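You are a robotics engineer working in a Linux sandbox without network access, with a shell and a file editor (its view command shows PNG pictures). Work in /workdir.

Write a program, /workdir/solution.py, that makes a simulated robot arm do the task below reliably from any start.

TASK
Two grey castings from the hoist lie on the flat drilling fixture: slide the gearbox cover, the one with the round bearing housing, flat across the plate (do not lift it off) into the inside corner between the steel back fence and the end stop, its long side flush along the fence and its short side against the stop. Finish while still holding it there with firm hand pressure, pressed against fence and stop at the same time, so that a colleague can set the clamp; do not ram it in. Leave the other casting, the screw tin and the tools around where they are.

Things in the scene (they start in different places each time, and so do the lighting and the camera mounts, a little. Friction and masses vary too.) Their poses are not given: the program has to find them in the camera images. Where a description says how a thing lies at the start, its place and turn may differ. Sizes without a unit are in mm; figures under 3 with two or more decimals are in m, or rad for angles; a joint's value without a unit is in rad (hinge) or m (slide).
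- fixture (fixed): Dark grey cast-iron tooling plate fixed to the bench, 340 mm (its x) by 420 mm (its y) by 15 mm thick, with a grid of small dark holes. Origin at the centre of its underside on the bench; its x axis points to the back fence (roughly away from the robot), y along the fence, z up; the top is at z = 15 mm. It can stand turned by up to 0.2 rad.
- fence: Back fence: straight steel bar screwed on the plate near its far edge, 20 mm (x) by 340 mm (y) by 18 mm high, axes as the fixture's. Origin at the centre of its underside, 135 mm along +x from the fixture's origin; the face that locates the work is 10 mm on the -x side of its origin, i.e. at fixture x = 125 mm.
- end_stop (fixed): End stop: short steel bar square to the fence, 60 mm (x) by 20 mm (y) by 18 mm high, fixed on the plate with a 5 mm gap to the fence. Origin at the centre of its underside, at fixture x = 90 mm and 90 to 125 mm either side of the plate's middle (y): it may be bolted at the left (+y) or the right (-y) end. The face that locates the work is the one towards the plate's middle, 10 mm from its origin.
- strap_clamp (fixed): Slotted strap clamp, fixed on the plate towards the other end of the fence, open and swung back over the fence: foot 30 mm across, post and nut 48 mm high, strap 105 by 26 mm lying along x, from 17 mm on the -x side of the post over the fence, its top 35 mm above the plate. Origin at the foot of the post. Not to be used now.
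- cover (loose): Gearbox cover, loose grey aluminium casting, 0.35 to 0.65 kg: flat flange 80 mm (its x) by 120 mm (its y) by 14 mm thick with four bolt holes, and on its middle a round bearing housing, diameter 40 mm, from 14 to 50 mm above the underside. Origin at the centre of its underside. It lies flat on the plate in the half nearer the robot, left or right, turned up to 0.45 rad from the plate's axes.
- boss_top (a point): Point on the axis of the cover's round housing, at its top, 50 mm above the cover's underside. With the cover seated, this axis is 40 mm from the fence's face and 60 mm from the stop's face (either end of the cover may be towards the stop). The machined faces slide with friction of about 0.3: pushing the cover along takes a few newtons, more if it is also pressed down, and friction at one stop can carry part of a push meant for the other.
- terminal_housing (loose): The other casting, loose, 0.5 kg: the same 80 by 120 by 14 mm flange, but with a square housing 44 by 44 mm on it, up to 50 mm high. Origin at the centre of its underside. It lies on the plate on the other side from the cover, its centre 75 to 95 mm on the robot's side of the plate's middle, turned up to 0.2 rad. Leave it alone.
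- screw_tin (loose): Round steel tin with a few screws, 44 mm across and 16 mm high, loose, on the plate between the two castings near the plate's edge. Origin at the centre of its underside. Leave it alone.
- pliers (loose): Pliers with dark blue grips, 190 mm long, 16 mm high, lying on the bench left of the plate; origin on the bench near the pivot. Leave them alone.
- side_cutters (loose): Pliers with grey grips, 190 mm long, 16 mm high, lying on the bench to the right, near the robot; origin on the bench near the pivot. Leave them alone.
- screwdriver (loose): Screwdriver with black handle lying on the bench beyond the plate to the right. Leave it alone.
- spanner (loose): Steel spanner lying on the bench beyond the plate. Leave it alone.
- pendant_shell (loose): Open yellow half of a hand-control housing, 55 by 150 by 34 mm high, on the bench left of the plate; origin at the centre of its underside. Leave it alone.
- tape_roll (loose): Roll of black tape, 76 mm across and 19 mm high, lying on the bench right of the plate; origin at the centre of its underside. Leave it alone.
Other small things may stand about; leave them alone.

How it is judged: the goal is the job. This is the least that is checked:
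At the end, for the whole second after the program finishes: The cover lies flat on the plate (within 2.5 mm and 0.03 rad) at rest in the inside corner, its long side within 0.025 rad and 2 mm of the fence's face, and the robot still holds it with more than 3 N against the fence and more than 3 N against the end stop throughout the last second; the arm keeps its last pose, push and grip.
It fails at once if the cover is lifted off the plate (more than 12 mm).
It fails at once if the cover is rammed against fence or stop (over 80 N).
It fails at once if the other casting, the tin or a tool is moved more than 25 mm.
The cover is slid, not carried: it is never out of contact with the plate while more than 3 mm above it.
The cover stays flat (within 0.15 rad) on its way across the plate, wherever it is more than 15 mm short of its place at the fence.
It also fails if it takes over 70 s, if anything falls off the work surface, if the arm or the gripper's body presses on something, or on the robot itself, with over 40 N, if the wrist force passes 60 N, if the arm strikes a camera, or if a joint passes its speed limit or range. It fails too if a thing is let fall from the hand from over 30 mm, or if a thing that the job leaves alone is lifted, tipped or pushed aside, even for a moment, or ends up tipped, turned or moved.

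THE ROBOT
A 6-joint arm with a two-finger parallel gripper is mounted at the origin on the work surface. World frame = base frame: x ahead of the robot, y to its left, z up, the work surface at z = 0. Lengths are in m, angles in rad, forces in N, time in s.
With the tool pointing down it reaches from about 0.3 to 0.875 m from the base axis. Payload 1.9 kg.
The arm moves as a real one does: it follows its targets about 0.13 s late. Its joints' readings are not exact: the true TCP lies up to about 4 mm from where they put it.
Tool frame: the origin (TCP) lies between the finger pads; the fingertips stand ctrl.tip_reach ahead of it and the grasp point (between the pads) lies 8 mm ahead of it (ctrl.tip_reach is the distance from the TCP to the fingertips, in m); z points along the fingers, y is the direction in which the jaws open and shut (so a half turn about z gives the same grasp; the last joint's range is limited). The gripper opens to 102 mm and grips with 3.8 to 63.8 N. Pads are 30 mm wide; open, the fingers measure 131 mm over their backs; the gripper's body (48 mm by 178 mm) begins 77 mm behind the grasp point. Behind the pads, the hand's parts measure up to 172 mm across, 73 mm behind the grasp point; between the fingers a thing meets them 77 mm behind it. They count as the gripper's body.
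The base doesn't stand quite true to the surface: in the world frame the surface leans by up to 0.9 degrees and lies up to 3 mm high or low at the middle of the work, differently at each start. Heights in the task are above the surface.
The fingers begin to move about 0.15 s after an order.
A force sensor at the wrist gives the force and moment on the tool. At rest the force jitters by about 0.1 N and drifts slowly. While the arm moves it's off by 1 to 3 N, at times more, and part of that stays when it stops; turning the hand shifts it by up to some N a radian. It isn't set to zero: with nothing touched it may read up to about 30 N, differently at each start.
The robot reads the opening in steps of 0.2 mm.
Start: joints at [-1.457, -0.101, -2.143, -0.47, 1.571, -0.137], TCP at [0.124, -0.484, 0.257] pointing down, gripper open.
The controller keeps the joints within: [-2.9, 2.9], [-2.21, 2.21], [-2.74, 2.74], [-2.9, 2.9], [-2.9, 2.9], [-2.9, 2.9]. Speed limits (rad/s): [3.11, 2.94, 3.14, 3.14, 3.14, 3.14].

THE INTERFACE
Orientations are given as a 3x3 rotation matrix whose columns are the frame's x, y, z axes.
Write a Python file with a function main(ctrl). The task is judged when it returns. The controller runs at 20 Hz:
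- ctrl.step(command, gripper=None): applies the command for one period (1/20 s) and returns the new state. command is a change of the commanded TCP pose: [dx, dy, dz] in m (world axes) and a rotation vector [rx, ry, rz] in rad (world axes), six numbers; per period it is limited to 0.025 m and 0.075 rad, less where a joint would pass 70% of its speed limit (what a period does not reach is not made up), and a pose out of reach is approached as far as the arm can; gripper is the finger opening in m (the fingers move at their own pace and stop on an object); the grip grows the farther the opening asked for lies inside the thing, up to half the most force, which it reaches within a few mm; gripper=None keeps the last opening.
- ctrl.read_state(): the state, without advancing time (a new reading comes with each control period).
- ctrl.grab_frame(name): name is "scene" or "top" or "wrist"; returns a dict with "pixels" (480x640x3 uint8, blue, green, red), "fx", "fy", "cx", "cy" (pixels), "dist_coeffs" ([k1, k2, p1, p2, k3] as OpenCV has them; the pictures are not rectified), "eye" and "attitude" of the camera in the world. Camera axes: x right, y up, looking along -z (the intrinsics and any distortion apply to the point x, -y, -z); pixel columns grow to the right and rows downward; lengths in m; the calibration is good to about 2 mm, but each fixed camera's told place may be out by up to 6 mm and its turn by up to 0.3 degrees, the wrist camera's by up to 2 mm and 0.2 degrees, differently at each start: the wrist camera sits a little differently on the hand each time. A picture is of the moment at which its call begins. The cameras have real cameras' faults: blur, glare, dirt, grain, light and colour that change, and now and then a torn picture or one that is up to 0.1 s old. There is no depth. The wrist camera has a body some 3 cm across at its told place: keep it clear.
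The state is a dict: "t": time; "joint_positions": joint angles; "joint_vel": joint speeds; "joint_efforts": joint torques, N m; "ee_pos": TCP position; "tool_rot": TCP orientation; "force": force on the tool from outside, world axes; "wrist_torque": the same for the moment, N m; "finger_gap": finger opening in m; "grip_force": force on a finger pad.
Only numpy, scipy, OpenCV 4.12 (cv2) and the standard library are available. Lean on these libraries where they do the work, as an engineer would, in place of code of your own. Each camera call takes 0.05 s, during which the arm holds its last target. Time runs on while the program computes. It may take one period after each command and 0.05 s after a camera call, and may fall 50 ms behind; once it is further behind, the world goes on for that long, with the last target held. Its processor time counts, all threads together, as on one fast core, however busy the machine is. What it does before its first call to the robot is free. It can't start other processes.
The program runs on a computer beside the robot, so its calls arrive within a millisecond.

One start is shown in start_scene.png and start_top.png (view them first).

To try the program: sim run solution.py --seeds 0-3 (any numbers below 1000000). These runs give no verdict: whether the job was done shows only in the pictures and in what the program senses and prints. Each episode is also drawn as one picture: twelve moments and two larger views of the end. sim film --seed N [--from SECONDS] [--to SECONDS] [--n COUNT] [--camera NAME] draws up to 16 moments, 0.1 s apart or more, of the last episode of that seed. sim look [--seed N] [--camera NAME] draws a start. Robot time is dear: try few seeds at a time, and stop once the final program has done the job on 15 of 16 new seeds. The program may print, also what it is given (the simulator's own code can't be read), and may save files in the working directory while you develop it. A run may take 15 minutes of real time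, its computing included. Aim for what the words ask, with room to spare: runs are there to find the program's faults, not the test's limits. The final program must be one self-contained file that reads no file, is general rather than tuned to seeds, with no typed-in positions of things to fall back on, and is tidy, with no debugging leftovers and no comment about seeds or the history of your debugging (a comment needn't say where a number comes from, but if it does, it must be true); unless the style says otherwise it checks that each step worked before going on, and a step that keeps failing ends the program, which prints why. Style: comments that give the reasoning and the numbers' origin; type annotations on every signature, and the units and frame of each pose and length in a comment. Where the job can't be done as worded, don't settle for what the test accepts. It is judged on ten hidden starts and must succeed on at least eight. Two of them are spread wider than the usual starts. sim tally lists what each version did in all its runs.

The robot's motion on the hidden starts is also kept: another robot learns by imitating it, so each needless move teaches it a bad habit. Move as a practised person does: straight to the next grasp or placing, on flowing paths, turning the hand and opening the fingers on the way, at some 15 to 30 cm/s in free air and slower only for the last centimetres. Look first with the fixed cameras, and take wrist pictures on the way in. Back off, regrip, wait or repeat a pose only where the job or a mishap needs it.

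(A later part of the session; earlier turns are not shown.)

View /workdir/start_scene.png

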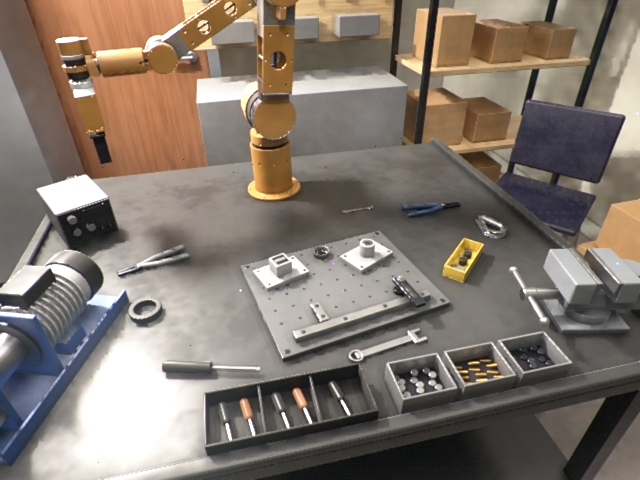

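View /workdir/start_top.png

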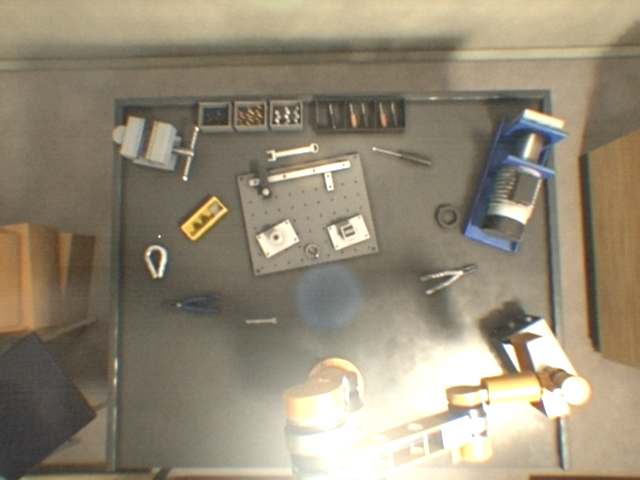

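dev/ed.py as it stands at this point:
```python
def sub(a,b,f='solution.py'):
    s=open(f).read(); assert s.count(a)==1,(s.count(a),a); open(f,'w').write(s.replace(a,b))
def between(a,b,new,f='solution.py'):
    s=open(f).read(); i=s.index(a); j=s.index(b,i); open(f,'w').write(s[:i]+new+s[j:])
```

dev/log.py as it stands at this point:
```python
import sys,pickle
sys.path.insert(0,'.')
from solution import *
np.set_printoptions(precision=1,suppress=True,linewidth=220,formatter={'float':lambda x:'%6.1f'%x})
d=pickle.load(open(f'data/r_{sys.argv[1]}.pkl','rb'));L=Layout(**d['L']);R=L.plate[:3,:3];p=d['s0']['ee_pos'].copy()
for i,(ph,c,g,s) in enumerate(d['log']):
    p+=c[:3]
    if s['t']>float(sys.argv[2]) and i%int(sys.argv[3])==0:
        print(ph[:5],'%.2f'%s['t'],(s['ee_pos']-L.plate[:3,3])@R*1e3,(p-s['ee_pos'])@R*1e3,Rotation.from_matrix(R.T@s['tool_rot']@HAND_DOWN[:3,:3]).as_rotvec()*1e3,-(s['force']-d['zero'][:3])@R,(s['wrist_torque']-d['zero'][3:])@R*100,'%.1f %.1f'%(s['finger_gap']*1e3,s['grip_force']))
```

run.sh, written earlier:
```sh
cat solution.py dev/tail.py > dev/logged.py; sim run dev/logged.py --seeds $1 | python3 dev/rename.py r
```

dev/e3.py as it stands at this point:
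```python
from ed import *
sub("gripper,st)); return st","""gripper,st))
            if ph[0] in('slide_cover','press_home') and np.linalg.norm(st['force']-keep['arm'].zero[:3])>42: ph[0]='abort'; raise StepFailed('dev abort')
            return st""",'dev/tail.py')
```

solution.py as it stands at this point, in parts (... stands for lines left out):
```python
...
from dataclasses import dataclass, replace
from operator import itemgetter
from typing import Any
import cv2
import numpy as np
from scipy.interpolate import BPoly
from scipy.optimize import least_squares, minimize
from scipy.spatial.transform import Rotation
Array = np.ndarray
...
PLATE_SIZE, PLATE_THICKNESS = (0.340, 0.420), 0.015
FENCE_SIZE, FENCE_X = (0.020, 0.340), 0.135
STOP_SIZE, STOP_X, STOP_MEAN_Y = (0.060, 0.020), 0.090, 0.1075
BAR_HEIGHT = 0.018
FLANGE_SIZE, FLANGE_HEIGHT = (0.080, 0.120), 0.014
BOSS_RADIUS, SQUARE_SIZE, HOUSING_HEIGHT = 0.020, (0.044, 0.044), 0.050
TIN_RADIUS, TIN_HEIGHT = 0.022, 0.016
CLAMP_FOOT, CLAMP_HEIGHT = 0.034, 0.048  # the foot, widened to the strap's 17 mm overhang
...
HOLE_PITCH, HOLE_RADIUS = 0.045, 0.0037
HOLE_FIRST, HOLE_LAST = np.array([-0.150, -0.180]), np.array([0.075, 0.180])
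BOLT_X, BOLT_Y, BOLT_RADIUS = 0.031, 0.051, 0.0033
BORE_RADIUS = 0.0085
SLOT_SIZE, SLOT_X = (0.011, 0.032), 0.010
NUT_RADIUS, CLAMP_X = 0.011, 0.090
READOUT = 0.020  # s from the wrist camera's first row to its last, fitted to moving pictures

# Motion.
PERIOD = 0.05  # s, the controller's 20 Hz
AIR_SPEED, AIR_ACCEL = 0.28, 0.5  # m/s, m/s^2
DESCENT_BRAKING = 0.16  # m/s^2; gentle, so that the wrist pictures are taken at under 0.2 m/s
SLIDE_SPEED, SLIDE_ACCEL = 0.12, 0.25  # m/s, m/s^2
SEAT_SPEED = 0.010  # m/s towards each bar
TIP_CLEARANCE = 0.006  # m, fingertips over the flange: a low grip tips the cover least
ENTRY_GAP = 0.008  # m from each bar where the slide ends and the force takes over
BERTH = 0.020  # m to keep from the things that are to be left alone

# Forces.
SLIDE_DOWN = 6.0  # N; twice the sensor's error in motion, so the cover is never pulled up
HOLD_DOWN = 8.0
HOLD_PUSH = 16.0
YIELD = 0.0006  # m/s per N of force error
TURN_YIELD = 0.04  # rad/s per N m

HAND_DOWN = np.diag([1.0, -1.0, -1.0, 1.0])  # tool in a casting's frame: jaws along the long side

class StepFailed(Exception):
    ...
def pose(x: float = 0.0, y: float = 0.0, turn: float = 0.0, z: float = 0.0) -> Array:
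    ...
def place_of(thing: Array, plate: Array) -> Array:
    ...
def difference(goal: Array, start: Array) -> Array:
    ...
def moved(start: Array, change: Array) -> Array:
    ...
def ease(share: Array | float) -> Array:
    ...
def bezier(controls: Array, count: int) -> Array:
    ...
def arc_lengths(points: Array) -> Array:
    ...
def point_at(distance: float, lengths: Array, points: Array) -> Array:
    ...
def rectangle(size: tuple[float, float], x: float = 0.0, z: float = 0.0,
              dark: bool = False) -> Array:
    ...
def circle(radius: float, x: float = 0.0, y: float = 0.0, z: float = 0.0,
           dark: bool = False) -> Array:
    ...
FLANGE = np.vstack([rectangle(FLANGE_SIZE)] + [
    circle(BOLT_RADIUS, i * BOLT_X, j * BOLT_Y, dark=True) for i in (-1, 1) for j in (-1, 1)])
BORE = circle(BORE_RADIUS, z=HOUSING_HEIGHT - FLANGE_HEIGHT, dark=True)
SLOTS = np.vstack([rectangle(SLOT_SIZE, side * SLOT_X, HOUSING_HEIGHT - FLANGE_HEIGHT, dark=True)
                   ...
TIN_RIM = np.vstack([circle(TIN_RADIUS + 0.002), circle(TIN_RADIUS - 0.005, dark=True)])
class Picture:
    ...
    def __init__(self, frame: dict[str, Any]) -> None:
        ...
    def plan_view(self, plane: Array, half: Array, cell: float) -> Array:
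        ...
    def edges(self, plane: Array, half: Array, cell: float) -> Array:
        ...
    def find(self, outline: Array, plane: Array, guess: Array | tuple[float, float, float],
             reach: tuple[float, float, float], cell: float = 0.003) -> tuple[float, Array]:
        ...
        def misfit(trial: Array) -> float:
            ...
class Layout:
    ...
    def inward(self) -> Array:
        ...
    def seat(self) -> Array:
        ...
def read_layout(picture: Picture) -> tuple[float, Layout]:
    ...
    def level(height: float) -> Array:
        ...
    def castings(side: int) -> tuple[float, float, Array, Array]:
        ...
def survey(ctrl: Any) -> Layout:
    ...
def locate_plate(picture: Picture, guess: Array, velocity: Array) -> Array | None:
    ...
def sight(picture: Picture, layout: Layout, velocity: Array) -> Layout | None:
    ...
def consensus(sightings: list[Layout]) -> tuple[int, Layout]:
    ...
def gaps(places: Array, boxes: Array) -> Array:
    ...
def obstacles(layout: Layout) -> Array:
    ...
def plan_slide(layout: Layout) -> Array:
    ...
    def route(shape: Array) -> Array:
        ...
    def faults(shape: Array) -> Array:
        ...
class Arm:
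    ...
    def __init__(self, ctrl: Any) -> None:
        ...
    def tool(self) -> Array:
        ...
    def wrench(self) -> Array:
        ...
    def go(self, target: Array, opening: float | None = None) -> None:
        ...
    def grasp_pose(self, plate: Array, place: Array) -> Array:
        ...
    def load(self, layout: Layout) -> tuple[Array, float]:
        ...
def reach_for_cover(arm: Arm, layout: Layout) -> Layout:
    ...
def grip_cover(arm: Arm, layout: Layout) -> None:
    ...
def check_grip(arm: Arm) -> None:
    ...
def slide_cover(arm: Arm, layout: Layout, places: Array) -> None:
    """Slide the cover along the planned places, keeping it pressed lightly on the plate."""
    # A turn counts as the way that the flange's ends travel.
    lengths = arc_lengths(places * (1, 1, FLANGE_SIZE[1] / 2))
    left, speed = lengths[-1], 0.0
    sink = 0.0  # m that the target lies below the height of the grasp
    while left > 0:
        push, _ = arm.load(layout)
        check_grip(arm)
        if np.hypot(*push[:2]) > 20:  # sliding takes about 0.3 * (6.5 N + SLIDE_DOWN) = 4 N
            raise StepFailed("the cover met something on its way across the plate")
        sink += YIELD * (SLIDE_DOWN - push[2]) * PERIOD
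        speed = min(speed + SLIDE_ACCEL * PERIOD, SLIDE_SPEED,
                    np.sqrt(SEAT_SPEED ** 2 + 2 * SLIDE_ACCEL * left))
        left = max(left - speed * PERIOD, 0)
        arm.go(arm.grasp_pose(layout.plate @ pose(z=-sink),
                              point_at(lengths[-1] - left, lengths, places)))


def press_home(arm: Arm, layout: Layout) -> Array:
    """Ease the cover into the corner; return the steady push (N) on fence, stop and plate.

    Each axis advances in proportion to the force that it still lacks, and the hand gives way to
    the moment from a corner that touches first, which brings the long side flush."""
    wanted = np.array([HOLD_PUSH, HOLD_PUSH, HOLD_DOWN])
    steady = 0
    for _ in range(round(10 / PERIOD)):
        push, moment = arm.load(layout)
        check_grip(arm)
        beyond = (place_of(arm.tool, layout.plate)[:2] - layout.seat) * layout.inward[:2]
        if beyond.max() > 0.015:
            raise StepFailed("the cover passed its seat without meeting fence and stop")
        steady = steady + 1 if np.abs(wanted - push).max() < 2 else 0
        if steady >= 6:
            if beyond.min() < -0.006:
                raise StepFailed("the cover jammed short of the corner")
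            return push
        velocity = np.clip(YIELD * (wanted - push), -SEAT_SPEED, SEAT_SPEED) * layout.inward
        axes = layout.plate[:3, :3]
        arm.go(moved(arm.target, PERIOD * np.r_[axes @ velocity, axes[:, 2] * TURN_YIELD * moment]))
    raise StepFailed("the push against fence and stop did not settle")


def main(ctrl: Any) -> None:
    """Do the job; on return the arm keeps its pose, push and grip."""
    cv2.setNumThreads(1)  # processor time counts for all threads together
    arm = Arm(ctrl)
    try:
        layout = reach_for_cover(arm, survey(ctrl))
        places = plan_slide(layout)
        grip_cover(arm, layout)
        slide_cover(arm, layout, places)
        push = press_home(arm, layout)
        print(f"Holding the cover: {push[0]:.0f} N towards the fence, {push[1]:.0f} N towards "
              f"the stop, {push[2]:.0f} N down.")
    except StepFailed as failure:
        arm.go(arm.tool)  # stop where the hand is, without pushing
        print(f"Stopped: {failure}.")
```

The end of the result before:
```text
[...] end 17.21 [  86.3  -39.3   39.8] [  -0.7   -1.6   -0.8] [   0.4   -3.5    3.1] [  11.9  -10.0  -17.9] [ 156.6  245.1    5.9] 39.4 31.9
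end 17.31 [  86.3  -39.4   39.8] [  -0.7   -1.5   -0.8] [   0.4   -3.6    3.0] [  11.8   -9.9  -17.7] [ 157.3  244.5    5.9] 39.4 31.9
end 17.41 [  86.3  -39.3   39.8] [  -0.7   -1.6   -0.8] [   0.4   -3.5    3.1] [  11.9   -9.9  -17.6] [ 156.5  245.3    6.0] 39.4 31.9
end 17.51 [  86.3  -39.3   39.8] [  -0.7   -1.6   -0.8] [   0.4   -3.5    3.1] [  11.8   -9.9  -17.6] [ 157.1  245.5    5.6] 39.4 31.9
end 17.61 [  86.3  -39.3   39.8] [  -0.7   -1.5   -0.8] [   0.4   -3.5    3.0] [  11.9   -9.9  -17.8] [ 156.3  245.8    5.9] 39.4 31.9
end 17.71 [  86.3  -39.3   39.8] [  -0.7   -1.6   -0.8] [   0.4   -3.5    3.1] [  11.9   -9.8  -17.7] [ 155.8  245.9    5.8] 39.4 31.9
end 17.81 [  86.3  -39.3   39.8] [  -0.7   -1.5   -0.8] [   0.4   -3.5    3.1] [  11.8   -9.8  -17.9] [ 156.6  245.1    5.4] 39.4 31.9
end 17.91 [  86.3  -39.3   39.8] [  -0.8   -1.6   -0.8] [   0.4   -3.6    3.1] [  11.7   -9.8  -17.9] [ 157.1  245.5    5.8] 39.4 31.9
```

```bash
cd /workdir; cat > dev/e4.py <<'E'
from ed import *
sub('SEAT_SPEED = 0.010  # m/s towards each bar','TOUCH_SPEED = 0.004  # m/s on meeting a bar; the measured jolt is about 4 N per mm/s')
sub('SLIDE_SPEED, SLIDE_ACCEL = 0.12, 0.25  # m/s, m/s^2','SLIDE_SPEED, SLIDE_ACCEL = 0.15, 0.25  # m/s, m/s^2\nENTRY_SPEED = 0.02  # m/s at the end of the slide')
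sub('SEAT_SPEED ** 2','ENTRY_SPEED ** 2')
between('HOLD_DOWN = 8.0','\nHAND_DOWN','''# The pads push 17 mm above the flange's top edge, which tips the cover with 0.3 N m;
# HOLD_DOWN and the weight, 40 mm behind that edge, answer with over 0.55 N m.
HOLD_DOWN = 11.0  # N
# Friction of 0.3 can take 5 N of a push at the plate and 5 N at the other bar, and the sensor
# can be 3 N out: that still leaves 5 N on each bar.
HOLD_PUSH = 18.0  # N towards each bar
# Measured in contact, the arm takes about 30 N/mm along a line pointing outward and down, at
# most 5 N/mm across it, and 65 N m/rad about z. Each gain times its stiffness is about 2.5/s,
# which is stable with the arm's 0.13 s lag.
STIFF_OUT, STIFF_DOWN = 0.65, 0.76  # that line's direction
YIELD, STIFF_YIELD = 0.0005, 0.00008  # m/s per N of force error
TURN_YIELD = 0.04  # rad/s per N m
''')
between('def press_home','def main','''def press_home(arm: Arm, layout: Layout) -> Array:
    """Ease the cover into the corner; return the steady push (N) on fence, stop and plate.

    The hand slows as it nears each bar. Once it touches, it advances by the force still lacking,
    and gives way to the moment from a corner that touches first, which brings the side flush."""
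    axes = layout.plate[:3, :3] * layout.inward  # world directions into fence, stop and plate
    outward = arm.tool[:2, 3] / np.hypot(*arm.tool[:2, 3])
    stiff = np.r_[STIFF_OUT * outward, -STIFF_DOWN] @ axes
    gain = YIELD * np.eye(3) + (STIFF_YIELD - YIELD) * np.outer(stiff, stiff)
    touching = np.array([False, False, True])
    steady = 0  # periods
    for _ in range(round(15 / PERIOD)):  # seating takes about 3 s
        push, moment = arm.load(layout)
        check_grip(arm)
        short = (layout.seat - place_of(arm.tool, layout.plate)[:2]) * layout.inward[:2]  # m
        if short.min() < -0.012:  # three times the joint readings' error
            raise StepFailed("the cover passed its seat without meeting fence and stop")
        touching |= push > HOLD_PUSH / 2  # more than sliding takes
        lacking = ((HOLD_PUSH, HOLD_PUSH, HOLD_DOWN if touching[0] else SLIDE_DOWN) - push)
        # A cover that bears on one corner only would give HOLD_PUSH * 0.06 m, about 1 N m.
        held = np.all(np.abs(lacking) < (2, 2, 4)) and abs(moment) < 0.3
        steady = steady + 1 if held else 0
        if steady >= 6:  # twice the arm's lag
            if short.max() > ENTRY_GAP - 0.002:
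                raise StepFailed("the cover jammed short of the corner")
            return push
        # Down to TOUCH_SPEED 4.5 mm before a bar is due, which covers the error and the lag.
        nearing = np.interp(short, (0.0045, ENTRY_GAP), (TOUCH_SPEED, ENTRY_SPEED))
        yielding = gain @ (lacking * touching)
        yielding /= max(1, np.abs(yielding).max() / TOUCH_SPEED)
        velocity = axes @ np.where(touching, yielding, np.r_[nearing, 0])
        turning = layout.plate[:3, 2] * TURN_YIELD * moment
        arm.go(moved(arm.target, PERIOD * np.r_[velocity, turning]))
    raise StepFailed("the push against fence and stop did not settle")


''')
sub('>42','>48','dev/tail.py')
E
python3 dev/e4.py;  sh dev/run.sh 0-1; python3 dev/log.py 1 5.2 2;  python3 dev/log.py 0 3.4 2
```

```text
seed 0: ran (10.24 s, 0.19 s of it while the program computed)
  peaks (forces smoothed over 0.04 s; joint_speed as a share of its limit): {'wrist_N': 37.74, 'joint_speed': 0.22}
  printed:
    DBG [1.16 0.95 0.93 0.52 1.62 0.59] DBG sight [0.72 0.97] [-7.1  1.6  0.4  8.6  0.4  3.3] [   6.8 -115.4  106.8] [-0.  -0.3]
    DBG sight [0.91 1.34] [-7.1  1.1  0.3  9.   1.9  3. ] [   5.9 -115.6  105.6] [ 0.4 -0.4]
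    DBG sight [1.05 1.43] [-7.   0.7  0.7 12.8  5.6  2.7] [   5.8 -115.5  106.6] [ 0.1 -0.3]
    Holding the cover: 17 N towards the fence, 17 N towards the stop, 14 N down.
    T 7.7917
    after 1s [17.5 17.5 13.7] 0.021 seat [85.  53.5] tool [84.5 52.2 -0.7]
seed 1: ran (11.66 s, 0.16 s of it while the program computed)
  peaks (forces smoothed over 0.04 s; joint_speed as a share of its limit): {'wrist_N': 41.66, 'joint_speed': 0.31}
  printed:
    DBG [1.17 0.9  1.03 0.27 1.89 0.53] DBG sight [1.14 1.  ] [ 3.7 -3.3 -1.6  9.9 11.  -0.6] [ -24.  -117.2  396.9] [0.5 0.2]
    DBG sight [1.2  1.15] [ 3.8 -3.9 -1.9 -0.7 16.4 -2.2] [ -24.8 -117.9  391.6] [ 0.3 -0.4]
    DBG sight [1.3  1.05] [ 4.3 -4.8 -1.5 -0.9 14.7 -6.3] [ -25.3 -117.9  391.1] [ 0.2 -0.5]
    Holding the cover: 18 N towards the fence, 17 N towards the stop, 13 N down.
    T 9.2083
    after 1s [17.8 17.7 13.1] -0.006 seat [ 85.  -39.4] tool [ 86.5 -43.    7.1]
seed 0 drawn, picture: /workdir/pics/film_30_0.png
seed 1 drawn, picture: /workdir/pics/film_30_1.png
2 run
slide 5.21 [  69.7  -29.8   39.8] [   6.3   -1.3   -1.3] [  -2.8   -4.4    0.0] [   2.7   -0.9   -7.1] [  10.2   71.6   -0.1] 39.4 31.9
press 5.31 [  75.0  -31.6   39.8] [   3.0   -0.9   -1.3] [  -2.7   -4.3   -0.2] [   3.1   -0.9   -6.9] [   9.5   67.0   -0.1] 39.4 31.9
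press 5.41 [  77.8  -32.7   39.8] [   2.2   -1.5   -1.3] [  -2.4   -4.0   -0.2] [   3.0   -0.8   -5.8] [  10.7   63.8   -1.0] 39.4 31.9
press 5.51 [  79.9  -33.8   39.8] [   1.5   -1.8   -1.3] [  -2.2   -3.7    0.5] [   2.4   -1.2   -5.4] [  13.0   57.1   -1.3] 39.4 31.9
press 5.61 [  81.5  -34.9   39.8] [   0.4   -1.5   -1.3] [  -2.0   -3.9    0.8] [   2.2   -2.0   -5.5] [  18.8   52.7   -2.2] 39.4 31.9
press 5.71 [  82.3  -35.7   39.8] [   0.0   -1.1   -1.4] [  -1.8   -4.1    0.8] [   2.1   -2.1   -5.1] [  24.7   45.9   -3.3] 39.4 31.9
press 5.81 [  82.8  -36.1   39.8] [  -0.0   -1.0   -1.4] [  -1.7   -4.0    0.7] [   2.2   -2.0   -5.3] [  23.7   48.3   -3.2] 39.4 31.9
press 5.91 [  83.2  -36.6   39.8] [  -0.1   -1.0   -1.4] [  -1.7   -4.1    0.6] [   2.2   -2.3   -5.2] [  22.6   48.8   -2.6] 39.4 31.9
press 6.01 [  83.6  -36.9   39.8] [  -0.1   -1.0   -1.4] [  -1.7   -4.1    0.6] [   2.3   -2.1   -5.5] [  22.7   50.4   -3.3] 39.4 31.9
press 6.11 [  84.0  -37.3   39.8] [  -0.1   -1.0   -1.4] [  -1.7   -4.1    0.4] [   2.2   -2.3   -5.7] [  23.1   51.4   -2.9] 39.4 31.9
press 6.21 [  84.4  -37.7   39.8] [  -0.1   -1.0   -1.4] [  -1.7   -4.1    0.3] [   2.3   -2.2   -5.8] [  23.8   50.5   -1.8] 39.4 31.9
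press 6.31 [  84.9  -38.1   39.8] [  -0.1   -1.0   -1.5] [  -1.7   -4.2    0.2] [   2.2   -2.1   -5.7] [  24.3   50.9   -2.8] 39.4 31.9
press 6.41 [  85.3  -38.5   39.9] [  -0.1   -1.0   -1.5] [  -1.8   -4.3    0.1] [   2.4   -2.3   -5.9] [  24.2   50.8   -2.4] 39.4 31.9
press 6.51 [  85.7  -39.0   39.8] [  -0.1   -1.0   -1.5] [  -1.8   -4.3   -0.0] [   2.0   -2.0   -5.8] [  24.0   51.3   -1.9] 39.4 31.9
press 6.61 [  86.0  -39.3   39.8] [  -0.1   -1.0   -1.5] [  -1.8   -4.2   -0.0] [   4.6   -3.5   -8.2] [  48.9   99.5    3.5] 39.4 31.9
press 6.71 [  86.3  -39.5   39.8] [   0.1   -1.2   -1.3] [  -1.6   -3.9    0.9] [  10.8   -5.9  -15.0] [  98.5  222.5   27.6] 39.4 31.9
press 6.81 [  86.3  -39.6   39.7] [   0.3   -1.6   -1.0] [  -1.3   -3.2    1.5] [  18.6  -10.6  -23.5] [ 185.6  384.7   22.5] 39.4 31.9
press 6.91 [  86.3  -39.6   39.7] [   0.5   -2.0   -0.6] [  -0.8   -2.6    2.5] [  25.1  -13.9  -31.2] [ 252.0  510.9   14.3] 39.4 31.9
press 7.01 [  86.4  -39.6   39.7] [   0.6   -2.3   -0.2] [   0.2   -2.1    3.6] [  24.4  -14.4  -30.1] [ 270.1  499.8   18.9] 39.4 31.9
press 7.11 [  86.4  -39.6   39.7] [   0.7   -2.6    0.1] [   1.1   -1.4    4.3] [  21.0  -14.7  -25.2] [ 256.8  431.4   10.6] 39.4 31.9
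press 7.21 [  86.4  -39.7   39.7] [   0.9   -2.8    0.5] [   1.8   -0.7    4.9] [  18.3  -13.0  -20.5] [ 221.6  374.0    4.3] 39.4 31.9
press 7.31 [  86.4  -40.0   39.8] [   1.0   -2.8    0.7] [   2.0   -0.0    5.1] [  16.1  -11.3  -17.0] [ 181.0  328.8    1.6] 39.4 31.9
press 7.41 [  86.3  -40.5   39.8] [   1.2   -2.7    0.9] [   1.9    0.7    5.0] [  12.3   -8.1  -11.2] [ 125.1  248.7    0.8] 39.4 31.9
press 7.51 [  86.4  -41.2   39.9] [   1.3   -2.4    1.0] [   1.5    1.3    4.8] [   8.5   -5.1   -5.1] [  72.3  168.9    4.7] 39.4 31.9
press 7.61 [  86.3  -41.7   39.9] [   1.4   -2.2    1.0] [   1.7    1.7    4.6] [   7.2   -4.4   -2.6] [  60.9  145.2    5.4] 39.4 31.9
press 7.71 [  86.4  -42.2   40.0] [   1.5   -2.2    1.0] [   1.8    1.8    4.6] [   6.2   -3.7   -1.2] [  53.4  130.9    5.2] 39.4 31.9
press 7.81 [  86.4  -42.6   40.0] [   1.6   -2.2    1.0] [   1.9    2.0    4.7] [   5.6   -3.1    0.3] [  47.9  116.8    4.5] 39.4 31.9
press 7.91 [  86.4  -43.0   40.0] [   1.6   -2.2    1.0] [   2.0    2.2    4.8] [   7.0   -5.2   -1.5] [  93.7  147.2    3.3] 39.4 31.9
press 8.01 [  86.4  -43.0   40.0] [   1.7   -2.6    1.1] [   2.5    2.3    5.3] [  10.1   -7.9   -5.3] [ 140.1  206.5   -1.4] 39.4 31.9
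press 8.11 [  86.4  -43.0   40.0] [   1.8   -2.9    1.2] [   3.1    2.5    5.6] [  12.9  -10.3   -8.5] [ 184.6  265.0   -5.4] 39.4 31.9
press 8.21 [  86.4  -43.0   39.9] [   1.9   -3.2    1.3] [   3.7    2.6    5.8] [  15.8  -12.9  -11.8] [ 227.1  323.4   -6.4] 39.4 31.9
press 8.31 [  86.4  -43.0   39.9] [   1.9   -3.4    1.4] [   4.1    2.7    5.9] [  17.7  -14.7  -14.3] [ 254.9  359.9   -6.4] 39.4 31.9
press 8.41 [  86.4  -43.0   39.9] [   2.0   -3.6    1.6] [   4.5    3.0    5.9] [  19.3  -16.0  -16.3] [ 277.8  393.3   -6.1] 39.4 31.9
press 8.51 [  86.4  -43.0   39.9] [   2.0   -3.7    1.7] [   4.7    3.2    5.8] [  20.7  -17.0  -18.2] [ 295.2  421.4   -5.4] 39.4 31.9
press 8.61 [  86.4  -43.0   39.9] [   2.0   -3.8    1.8] [   5.1    3.3    6.3] [  19.9  -16.9  -17.0] [ 298.0  404.8    8.2] 39.4 31.9
press 8.71 [  86.4  -43.0   39.8] [   2.1   -3.9    2.0] [   5.3    3.6    6.3] [  20.9  -17.5  -18.3] [ 311.4  424.8    8.8] 39.4 31.9
press 8.81 [  86.4  -43.0   39.8] [   2.1   -4.0    2.1] [   5.5    3.8    6.6] [  19.5  -17.5  -16.5] [ 303.0  397.3    5.0] 39.4 31.9
press 8.91 [  86.4  -43.0   39.9] [   2.2   -4.1    2.2] [   5.8    4.0    6.8] [  18.9  -17.3  -15.1] [ 299.3  381.3    2.3] 39.4 32.0
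press 9.01 [  86.4  -43.0   39.9] [   2.2   -4.2    2.3] [   6.0    4.2    7.0] [  18.5  -17.3  -14.4] [ 296.2  371.1    1.1] 39.4 32.0
press 9.11 [  86.4  -43.0   39.9] [   2.3   -4.2    2.4] [   6.2    4.4    7.1] [  17.9  -17.2  -13.7] [ 294.9  363.6   -1.2] 39.4 32.0
press 9.21 [  86.4  -43.0   39.9] [   2.3   -4.2    2.4] [   6.2    4.5    7.1] [  17.9  -17.4  -13.3] [ 294.0  359.6   -1.0] 39.4 32.0
end 9.31 [  86.4  -43.0   39.9] [   2.3   -4.3    2.5] [   6.4    4.7    7.1] [  17.7  -17.6  -12.9] [ 293.8  357.2   -0.3] 39.4 32.0
end 9.41 [  86.4  -43.0   39.9] [   2.3   -4.2    2.5] [   6.4    4.8    7.1] [  17.7  -17.6  -13.2] [ 294.9  357.9   -0.4] 39.4 32.0
end 9.51 [  86.4  -43.0   39.9] [   2.3   -4.3    2.5] [   6.4    4.8    7.1] [  17.8  -17.5  -13.0] [ 294.9  358.2   -1.2] 39.4 32.0
end 9.61 [  86.5  -43.0   39.9] [   2.3   -4.2    2.4] [   6.4    4.7    7.1] [  17.7  -17.6  -13.1] [ 295.6  358.5   -1.2] 39.4 32.0
end 9.71 [  86.4  -43.0   39.9] [   2.3   -4.2    2.5] [   6.4    4.8    7.1] [  17.7  -17.6  -13.0] [ 295.5  358.8    0.2] 39.4 32.0
end 9.81 [  86.4  -43.0   39.9] [   2.3   -4.3    2.5] [   6.5    4.8    7.1] [  17.7  -17.5  -13.1] [ 295.2  358.0   -1.4] 39.4 32.0
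end 9.91 [  86.4  -43.0   39.9] [   2.3   -4.3    2.5] [   6.5    4.7    7.2] [  17.7  -17.4  -13.1] [ 295.0  359.5   -0.1] 39.4 32.0
end 10.01 [  86.5  -43.0   39.9] [   2.3   -4.2    2.4] [   6.4    4.7    7.1] [  17.8  -17.5  -13.0] [ 294.5  359.2   -1.0] 39.4 32.0
end 10.11 [  86.4  -43.0   39.9] [   2.3   -4.2    2.5] [   6.4    4.8    7.1] [  17.9  -17.6  -13.3] [ 295.4  359.0   -1.4] 39.4 32.0
end 10.21 [  86.5  -43.0   39.9] [   2.3   -4.2    2.4] [   6.4    4.7    7.1] [  17.8  -17.7  -13.1] [ 294.4  358.6   -0.6] 39.4 32.0
grip_ 3.44 [   5.8 -115.2   39.4] [   0.1   -0.4   -0.4] [   0.2   -0.2  107.2] [  -0.0    0.1    0.1] [  -0.5   -0.4    0.1] 70.0 0.0
grip_ 3.54 [   6.0 -115.5   39.6] [  -0.0   -0.1   -0.6] [  -0.2   -1.2  106.8] [  -0.1    0.1    0.0] [   0.3    0.2   -0.2] 51.4 0.0
slide 3.64 [   6.0 -115.5   39.6] [   0.1    0.6   -0.8] [   0.1   -1.5  106.6] [  -0.0    0.3    1.5] [  -4.7    0.2    0.8] 39.4 31.9
slide 3.74 [   6.0 -115.5   39.6] [   0.7    3.6   -1.1] [  -0.1   -1.7  105.0] [   1.7    1.2   -1.8] [ -13.9   34.3    4.4] 39.4 31.9
slide 3.84 [   6.8 -113.9   39.6] [   1.1    7.5   -1.3] [  -1.5   -2.7  101.8] [   0.6    3.1   -4.6] [ -39.3   21.6    1.7] 39.4 31.9
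slide 3.94 [   8.2 -108.8   39.6] [   0.9   10.4   -1.4] [  -1.8   -3.4   96.4] [   1.1    3.1   -5.1] [ -44.3   19.1    1.6] 39.4 31.9
slide 4.04 [   9.9 -101.1   39.6] [   0.4   13.2   -1.4] [  -1.9   -3.6   83.9] [   0.4    3.2   -5.2] [ -38.2   15.6    2.4] 39.4 31.9
slide 4.14 [  11.4  -91.3   39.5] [  -0.4   16.3   -1.4] [  -2.3   -4.4   62.1] [  -0.1    5.3   -6.5] [ -53.4   12.4    2.1] 39.4 31.9
slide 4.24 [  12.4  -78.8   39.5] [  -0.9   18.8   -1.3] [  -2.3   -4.6   34.2] [  -0.4    4.4   -7.3] [ -56.0    7.7    2.2] 39.4 31.9
slide 4.34 [  13.0  -64.3   39.5] [  -1.1   19.2   -1.3] [  -2.2   -4.4   11.4] [   0.3    3.9   -5.5] [ -54.1    7.7    2.0] 39.4 31.9
slide 4.44 [  13.4  -49.2   39.5] [  -0.8   19.1   -1.3] [  -2.2   -4.1    2.1] [  -0.2    3.3   -5.8] [ -54.8    6.9    0.7] 39.4 31.9
slide 4.54 [  14.0  -34.1   39.5] [  -0.2   19.0   -1.3] [  -2.3   -4.1   -0.4] [  -0.4    2.2   -5.3] [ -57.1    9.6    1.2] 39.4 31.9
slide 4.64 [  15.0  -19.1   39.5] [   1.2   18.8   -1.3] [  -2.4   -4.2   -1.0] [  -0.7    3.3   -6.5] [ -66.7   11.5    1.3] 39.4 31.9
slide 4.74 [  16.7   -4.0   39.5] [   3.8   18.0   -1.3] [  -1.9   -4.0   -1.0] [   0.3    3.2   -4.7] [ -55.3   19.2    0.4] 39.4 31.9
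slide 4.84 [  20.8   10.6   39.4] [   7.0   16.4   -1.4] [  -1.7   -3.7   -0.4] [   1.4    3.1   -5.9] [ -66.6   31.6    0.9] 39.4 31.9
slide 4.94 [  27.7   24.0   39.4] [  11.1   13.2   -1.3] [  -1.7   -3.8    0.3] [   1.5    2.3   -7.8] [ -66.5   50.4    1.5] 39.4 31.9
slide 5.04 [  37.8   34.9   39.4] [  13.3    7.9   -1.2] [  -1.4   -3.7    1.3] [   2.9    2.3   -7.2] [ -56.9   62.8    0.8] 39.4 31.9
slide 5.14 [  49.6   41.8   39.4] [  12.2    3.2   -1.2] [  -1.0   -4.0    2.0] [   4.5    1.9   -7.0] [ -48.0   72.9    1.6] 39.4 31.9
slide 5.24 [  60.5   45.0   39.4] [   9.5    0.6   -1.1] [  -0.7   -4.4    1.9] [   2.9    1.1  -10.0] [ -37.3   77.9    0.9] 39.4 31.9
slide 5.34 [  69.2   45.9   39.5] [   6.4   -0.4   -0.9] [  -0.5   -4.3    1.3] [   3.2   -0.1   -9.5] [ -32.3   74.3    1.6] 39.4 31.9
press 5.44 [  75.0   46.0   39.4] [   3.0    0.4   -0.8] [  -0.3   -3.9    0.8] [   3.1    0.1   -8.8] [ -32.3   68.1    0.0] 39.4 31.9
press 5.54 [  78.2   46.4   39.5] [   1.8    1.7   -0.8] [  -0.4   -3.5    0.0] [   2.6    1.4   -7.6] [ -58.7   61.1    0.6] 39.4 31.9
press 5.64 [  80.2   47.8   39.5] [   1.1    1.8   -0.8] [  -0.4   -3.1   -0.2] [   2.2    1.9   -5.7] [ -70.7   45.1   -0.0] 39.4 31.9
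press 5.74 [  81.5   49.2   39.5] [   0.2    1.2   -0.8] [  -0.6   -3.0   -0.1] [   1.1    2.3   -5.9] [ -73.7   37.6    0.8] 39.4 31.9
press 5.84 [  82.2   50.1   39.5] [  -0.1    0.6   -0.7] [  -0.6   -2.9    0.1] [   1.1    2.3   -5.3] [ -75.4   35.9    0.6] 39.4 31.9
press 5.94 [  82.6   50.6   39.5] [  -0.1    0.5   -0.8] [  -0.6   -2.8    0.1] [   1.5    2.0   -5.4] [ -72.0   40.8    1.7] 39.4 31.9
press 6.04 [  83.0   51.0   39.5] [  -0.1    0.5   -0.8] [  -0.6   -2.9    0.0] [   1.6    2.0   -5.7] [ -70.2   43.4    0.4] 39.4 31.9
press 6.14 [  83.4   51.4   39.5] [  -0.1    0.6   -0.8] [  -0.7   -2.9   -0.0] [   1.9    1.9   -5.6] [ -70.0   43.6    0.1] 39.4 31.9
press 6.24 [  83.8   51.8   39.5] [  -0.1    0.5   -0.8] [  -0.6   -2.8    0.0] [   2.0    1.9   -5.6] [ -70.3   44.2    0.4] 39.4 31.9
press 6.34 [  84.2   52.0   39.5] [  -0.1    0.7   -0.8] [  -1.3   -2.8    0.0] [   4.8    3.7   -8.5] [ -95.7  104.7    1.9] 39.4 31.9
press 6.44 [  84.4   52.0   39.5] [   0.1    1.1   -0.7] [  -2.1   -2.6   -0.2] [   6.0    5.1   -9.1] [-117.7  128.0    4.2] 39.4 31.9
press 6.54 [  84.5   52.1   39.5] [   0.3    1.5   -0.5] [  -3.0   -1.9   -0.4] [  16.0    6.8  -18.3] [-141.8  325.1    5.1] 39.4 31.9
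press 6.64 [  84.5   52.1   39.4] [   0.5    1.9   -0.3] [  -3.9   -1.1   -0.5] [  19.7    8.5  -21.7] [-164.4  403.8    4.7] 39.4 31.9
press 6.74 [  84.5   52.1   39.4] [   0.6    2.2   -0.0] [  -4.7   -0.6   -0.6] [  22.7    9.9  -24.2] [-186.4  458.9    4.5] 39.4 31.9
press 6.84 [  84.5   52.1   39.4] [   0.8    2.6    0.2] [  -5.5    0.0   -0.8] [  24.6   11.4  -26.2] [-209.5  495.4    5.3] 39.4 31.9
press 6.94 [  84.5   52.1   39.4] [   0.9    3.0    0.5] [  -6.2    0.5   -1.0] [  22.6   12.9  -23.5] [-231.1  456.1    5.3] 39.4 31.9
press 7.04 [  84.5   52.1   39.4] [   1.0    3.2    0.7] [  -6.7    1.1   -1.1] [  20.6   14.0  -20.9] [-248.2  416.2    7.9] 39.4 32.0
press 7.14 [  84.5   52.2   39.4] [   1.1    3.4    0.9] [  -7.0    1.6   -1.1] [  19.2   14.9  -18.9] [-260.2  388.1    7.7] 39.4 32.0
press 7.24 [  84.5   52.2   39.4] [   1.2    3.5    1.1] [  -7.3    2.1   -1.1] [  18.3   15.4  -17.2] [-270.6  371.5    7.0] 39.4 32.0
press 7.34 [  84.5   52.1   39.4] [   1.3    3.7    1.2] [  -7.5    2.6   -1.0] [  17.8   16.2  -16.2] [-278.7  361.9    5.4] 39.4 32.0
press 7.44 [  84.5   52.2   39.4] [   1.4    3.8    1.4] [  -7.7    3.0   -1.0] [  17.8   16.5  -15.4] [-284.2  355.3    5.0] 39.4 32.0
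press 7.54 [  84.5   52.2   39.5] [   1.5    3.8    1.4] [  -7.9    3.3   -0.8] [  17.4   16.5  -15.0] [-288.8  352.5    4.8] 39.4 32.0
press 7.64 [  84.5   52.2   39.4] [   1.6    3.9    1.6] [  -8.0    3.7   -0.9] [  17.3   17.0  -14.5] [-293.0  351.5    3.9] 39.4 32.0
press 7.74 [  84.5   52.2   39.5] [   1.7    4.0    1.7] [  -8.1    4.0   -0.8] [  17.4   17.2  -14.1] [-295.7  352.5    3.7] 39.4 32.0
end 7.84 [  84.5   52.2   39.4] [   1.7    4.0    1.7] [  -8.2    4.3   -0.8] [  17.4   17.4  -13.8] [-299.4  352.9    2.8] 39.4 32.0
end 7.94 [  84.6   52.2   39.5] [   1.7    4.0    1.7] [  -8.2    4.4   -0.7] [  17.5   17.4  -13.7] [-299.2  353.8    2.4] 39.4 32.0
end 8.04 [  84.6   52.2   39.5] [   1.7    3.9    1.7] [  -8.2    4.4   -0.7] [  17.6   17.4  -13.7] [-300.2  353.4    2.2] 39.4 32.0
end 8.14 [  84.5   52.2   39.5] [   1.7    4.0    1.7] [  -8.2    4.4   -0.8] [  17.5   17.5  -13.9] [-299.4  353.2    2.3] 39.4 32.0
end 8.24 [  84.6   52.2   39.5] [   1.7    4.0    1.7] [  -8.2    4.4   -0.7] [  17.6   17.5  -13.8] [-299.7  354.3    1.6] 39.4 32.0
end 8.34 [  84.6   52.2   39.5] [   1.7    4.0    1.7] [  -8.2    4.4   -0.7] [  17.6   17.4  -13.9] [-299.9  354.2    2.1] 39.4 32.0
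end 8.44 [  84.5   52.2   39.5] [   1.7    4.0    1.7] [  -8.2    4.4   -0.8] [  17.7   17.4  -13.7] [-301.0  354.9    2.6] 39.4 32.0
end 8.54 [  84.5   52.2   39.5] [   1.7    3.9    1.7] [  -8.2    4.4   -0.7] [  17.4   17.4  -13.8] [-300.8  353.7    1.9] 39.4 32.0
end 8.64 [  84.5   52.2   39.5] [   1.7    4.0    1.7] [  -8.2    4.4   -0.7] [  17.6   17.5  -13.7] [-299.3  354.0    2.3] 39.4 32.0
end 8.74 [  84.6   52.2   39.5] [   1.7    4.0    1.7] [  -8.2    4.4   -0.8] [  17.6   17.6  -13.8] [-300.1  353.7    2.1] 39.4 32.0
```

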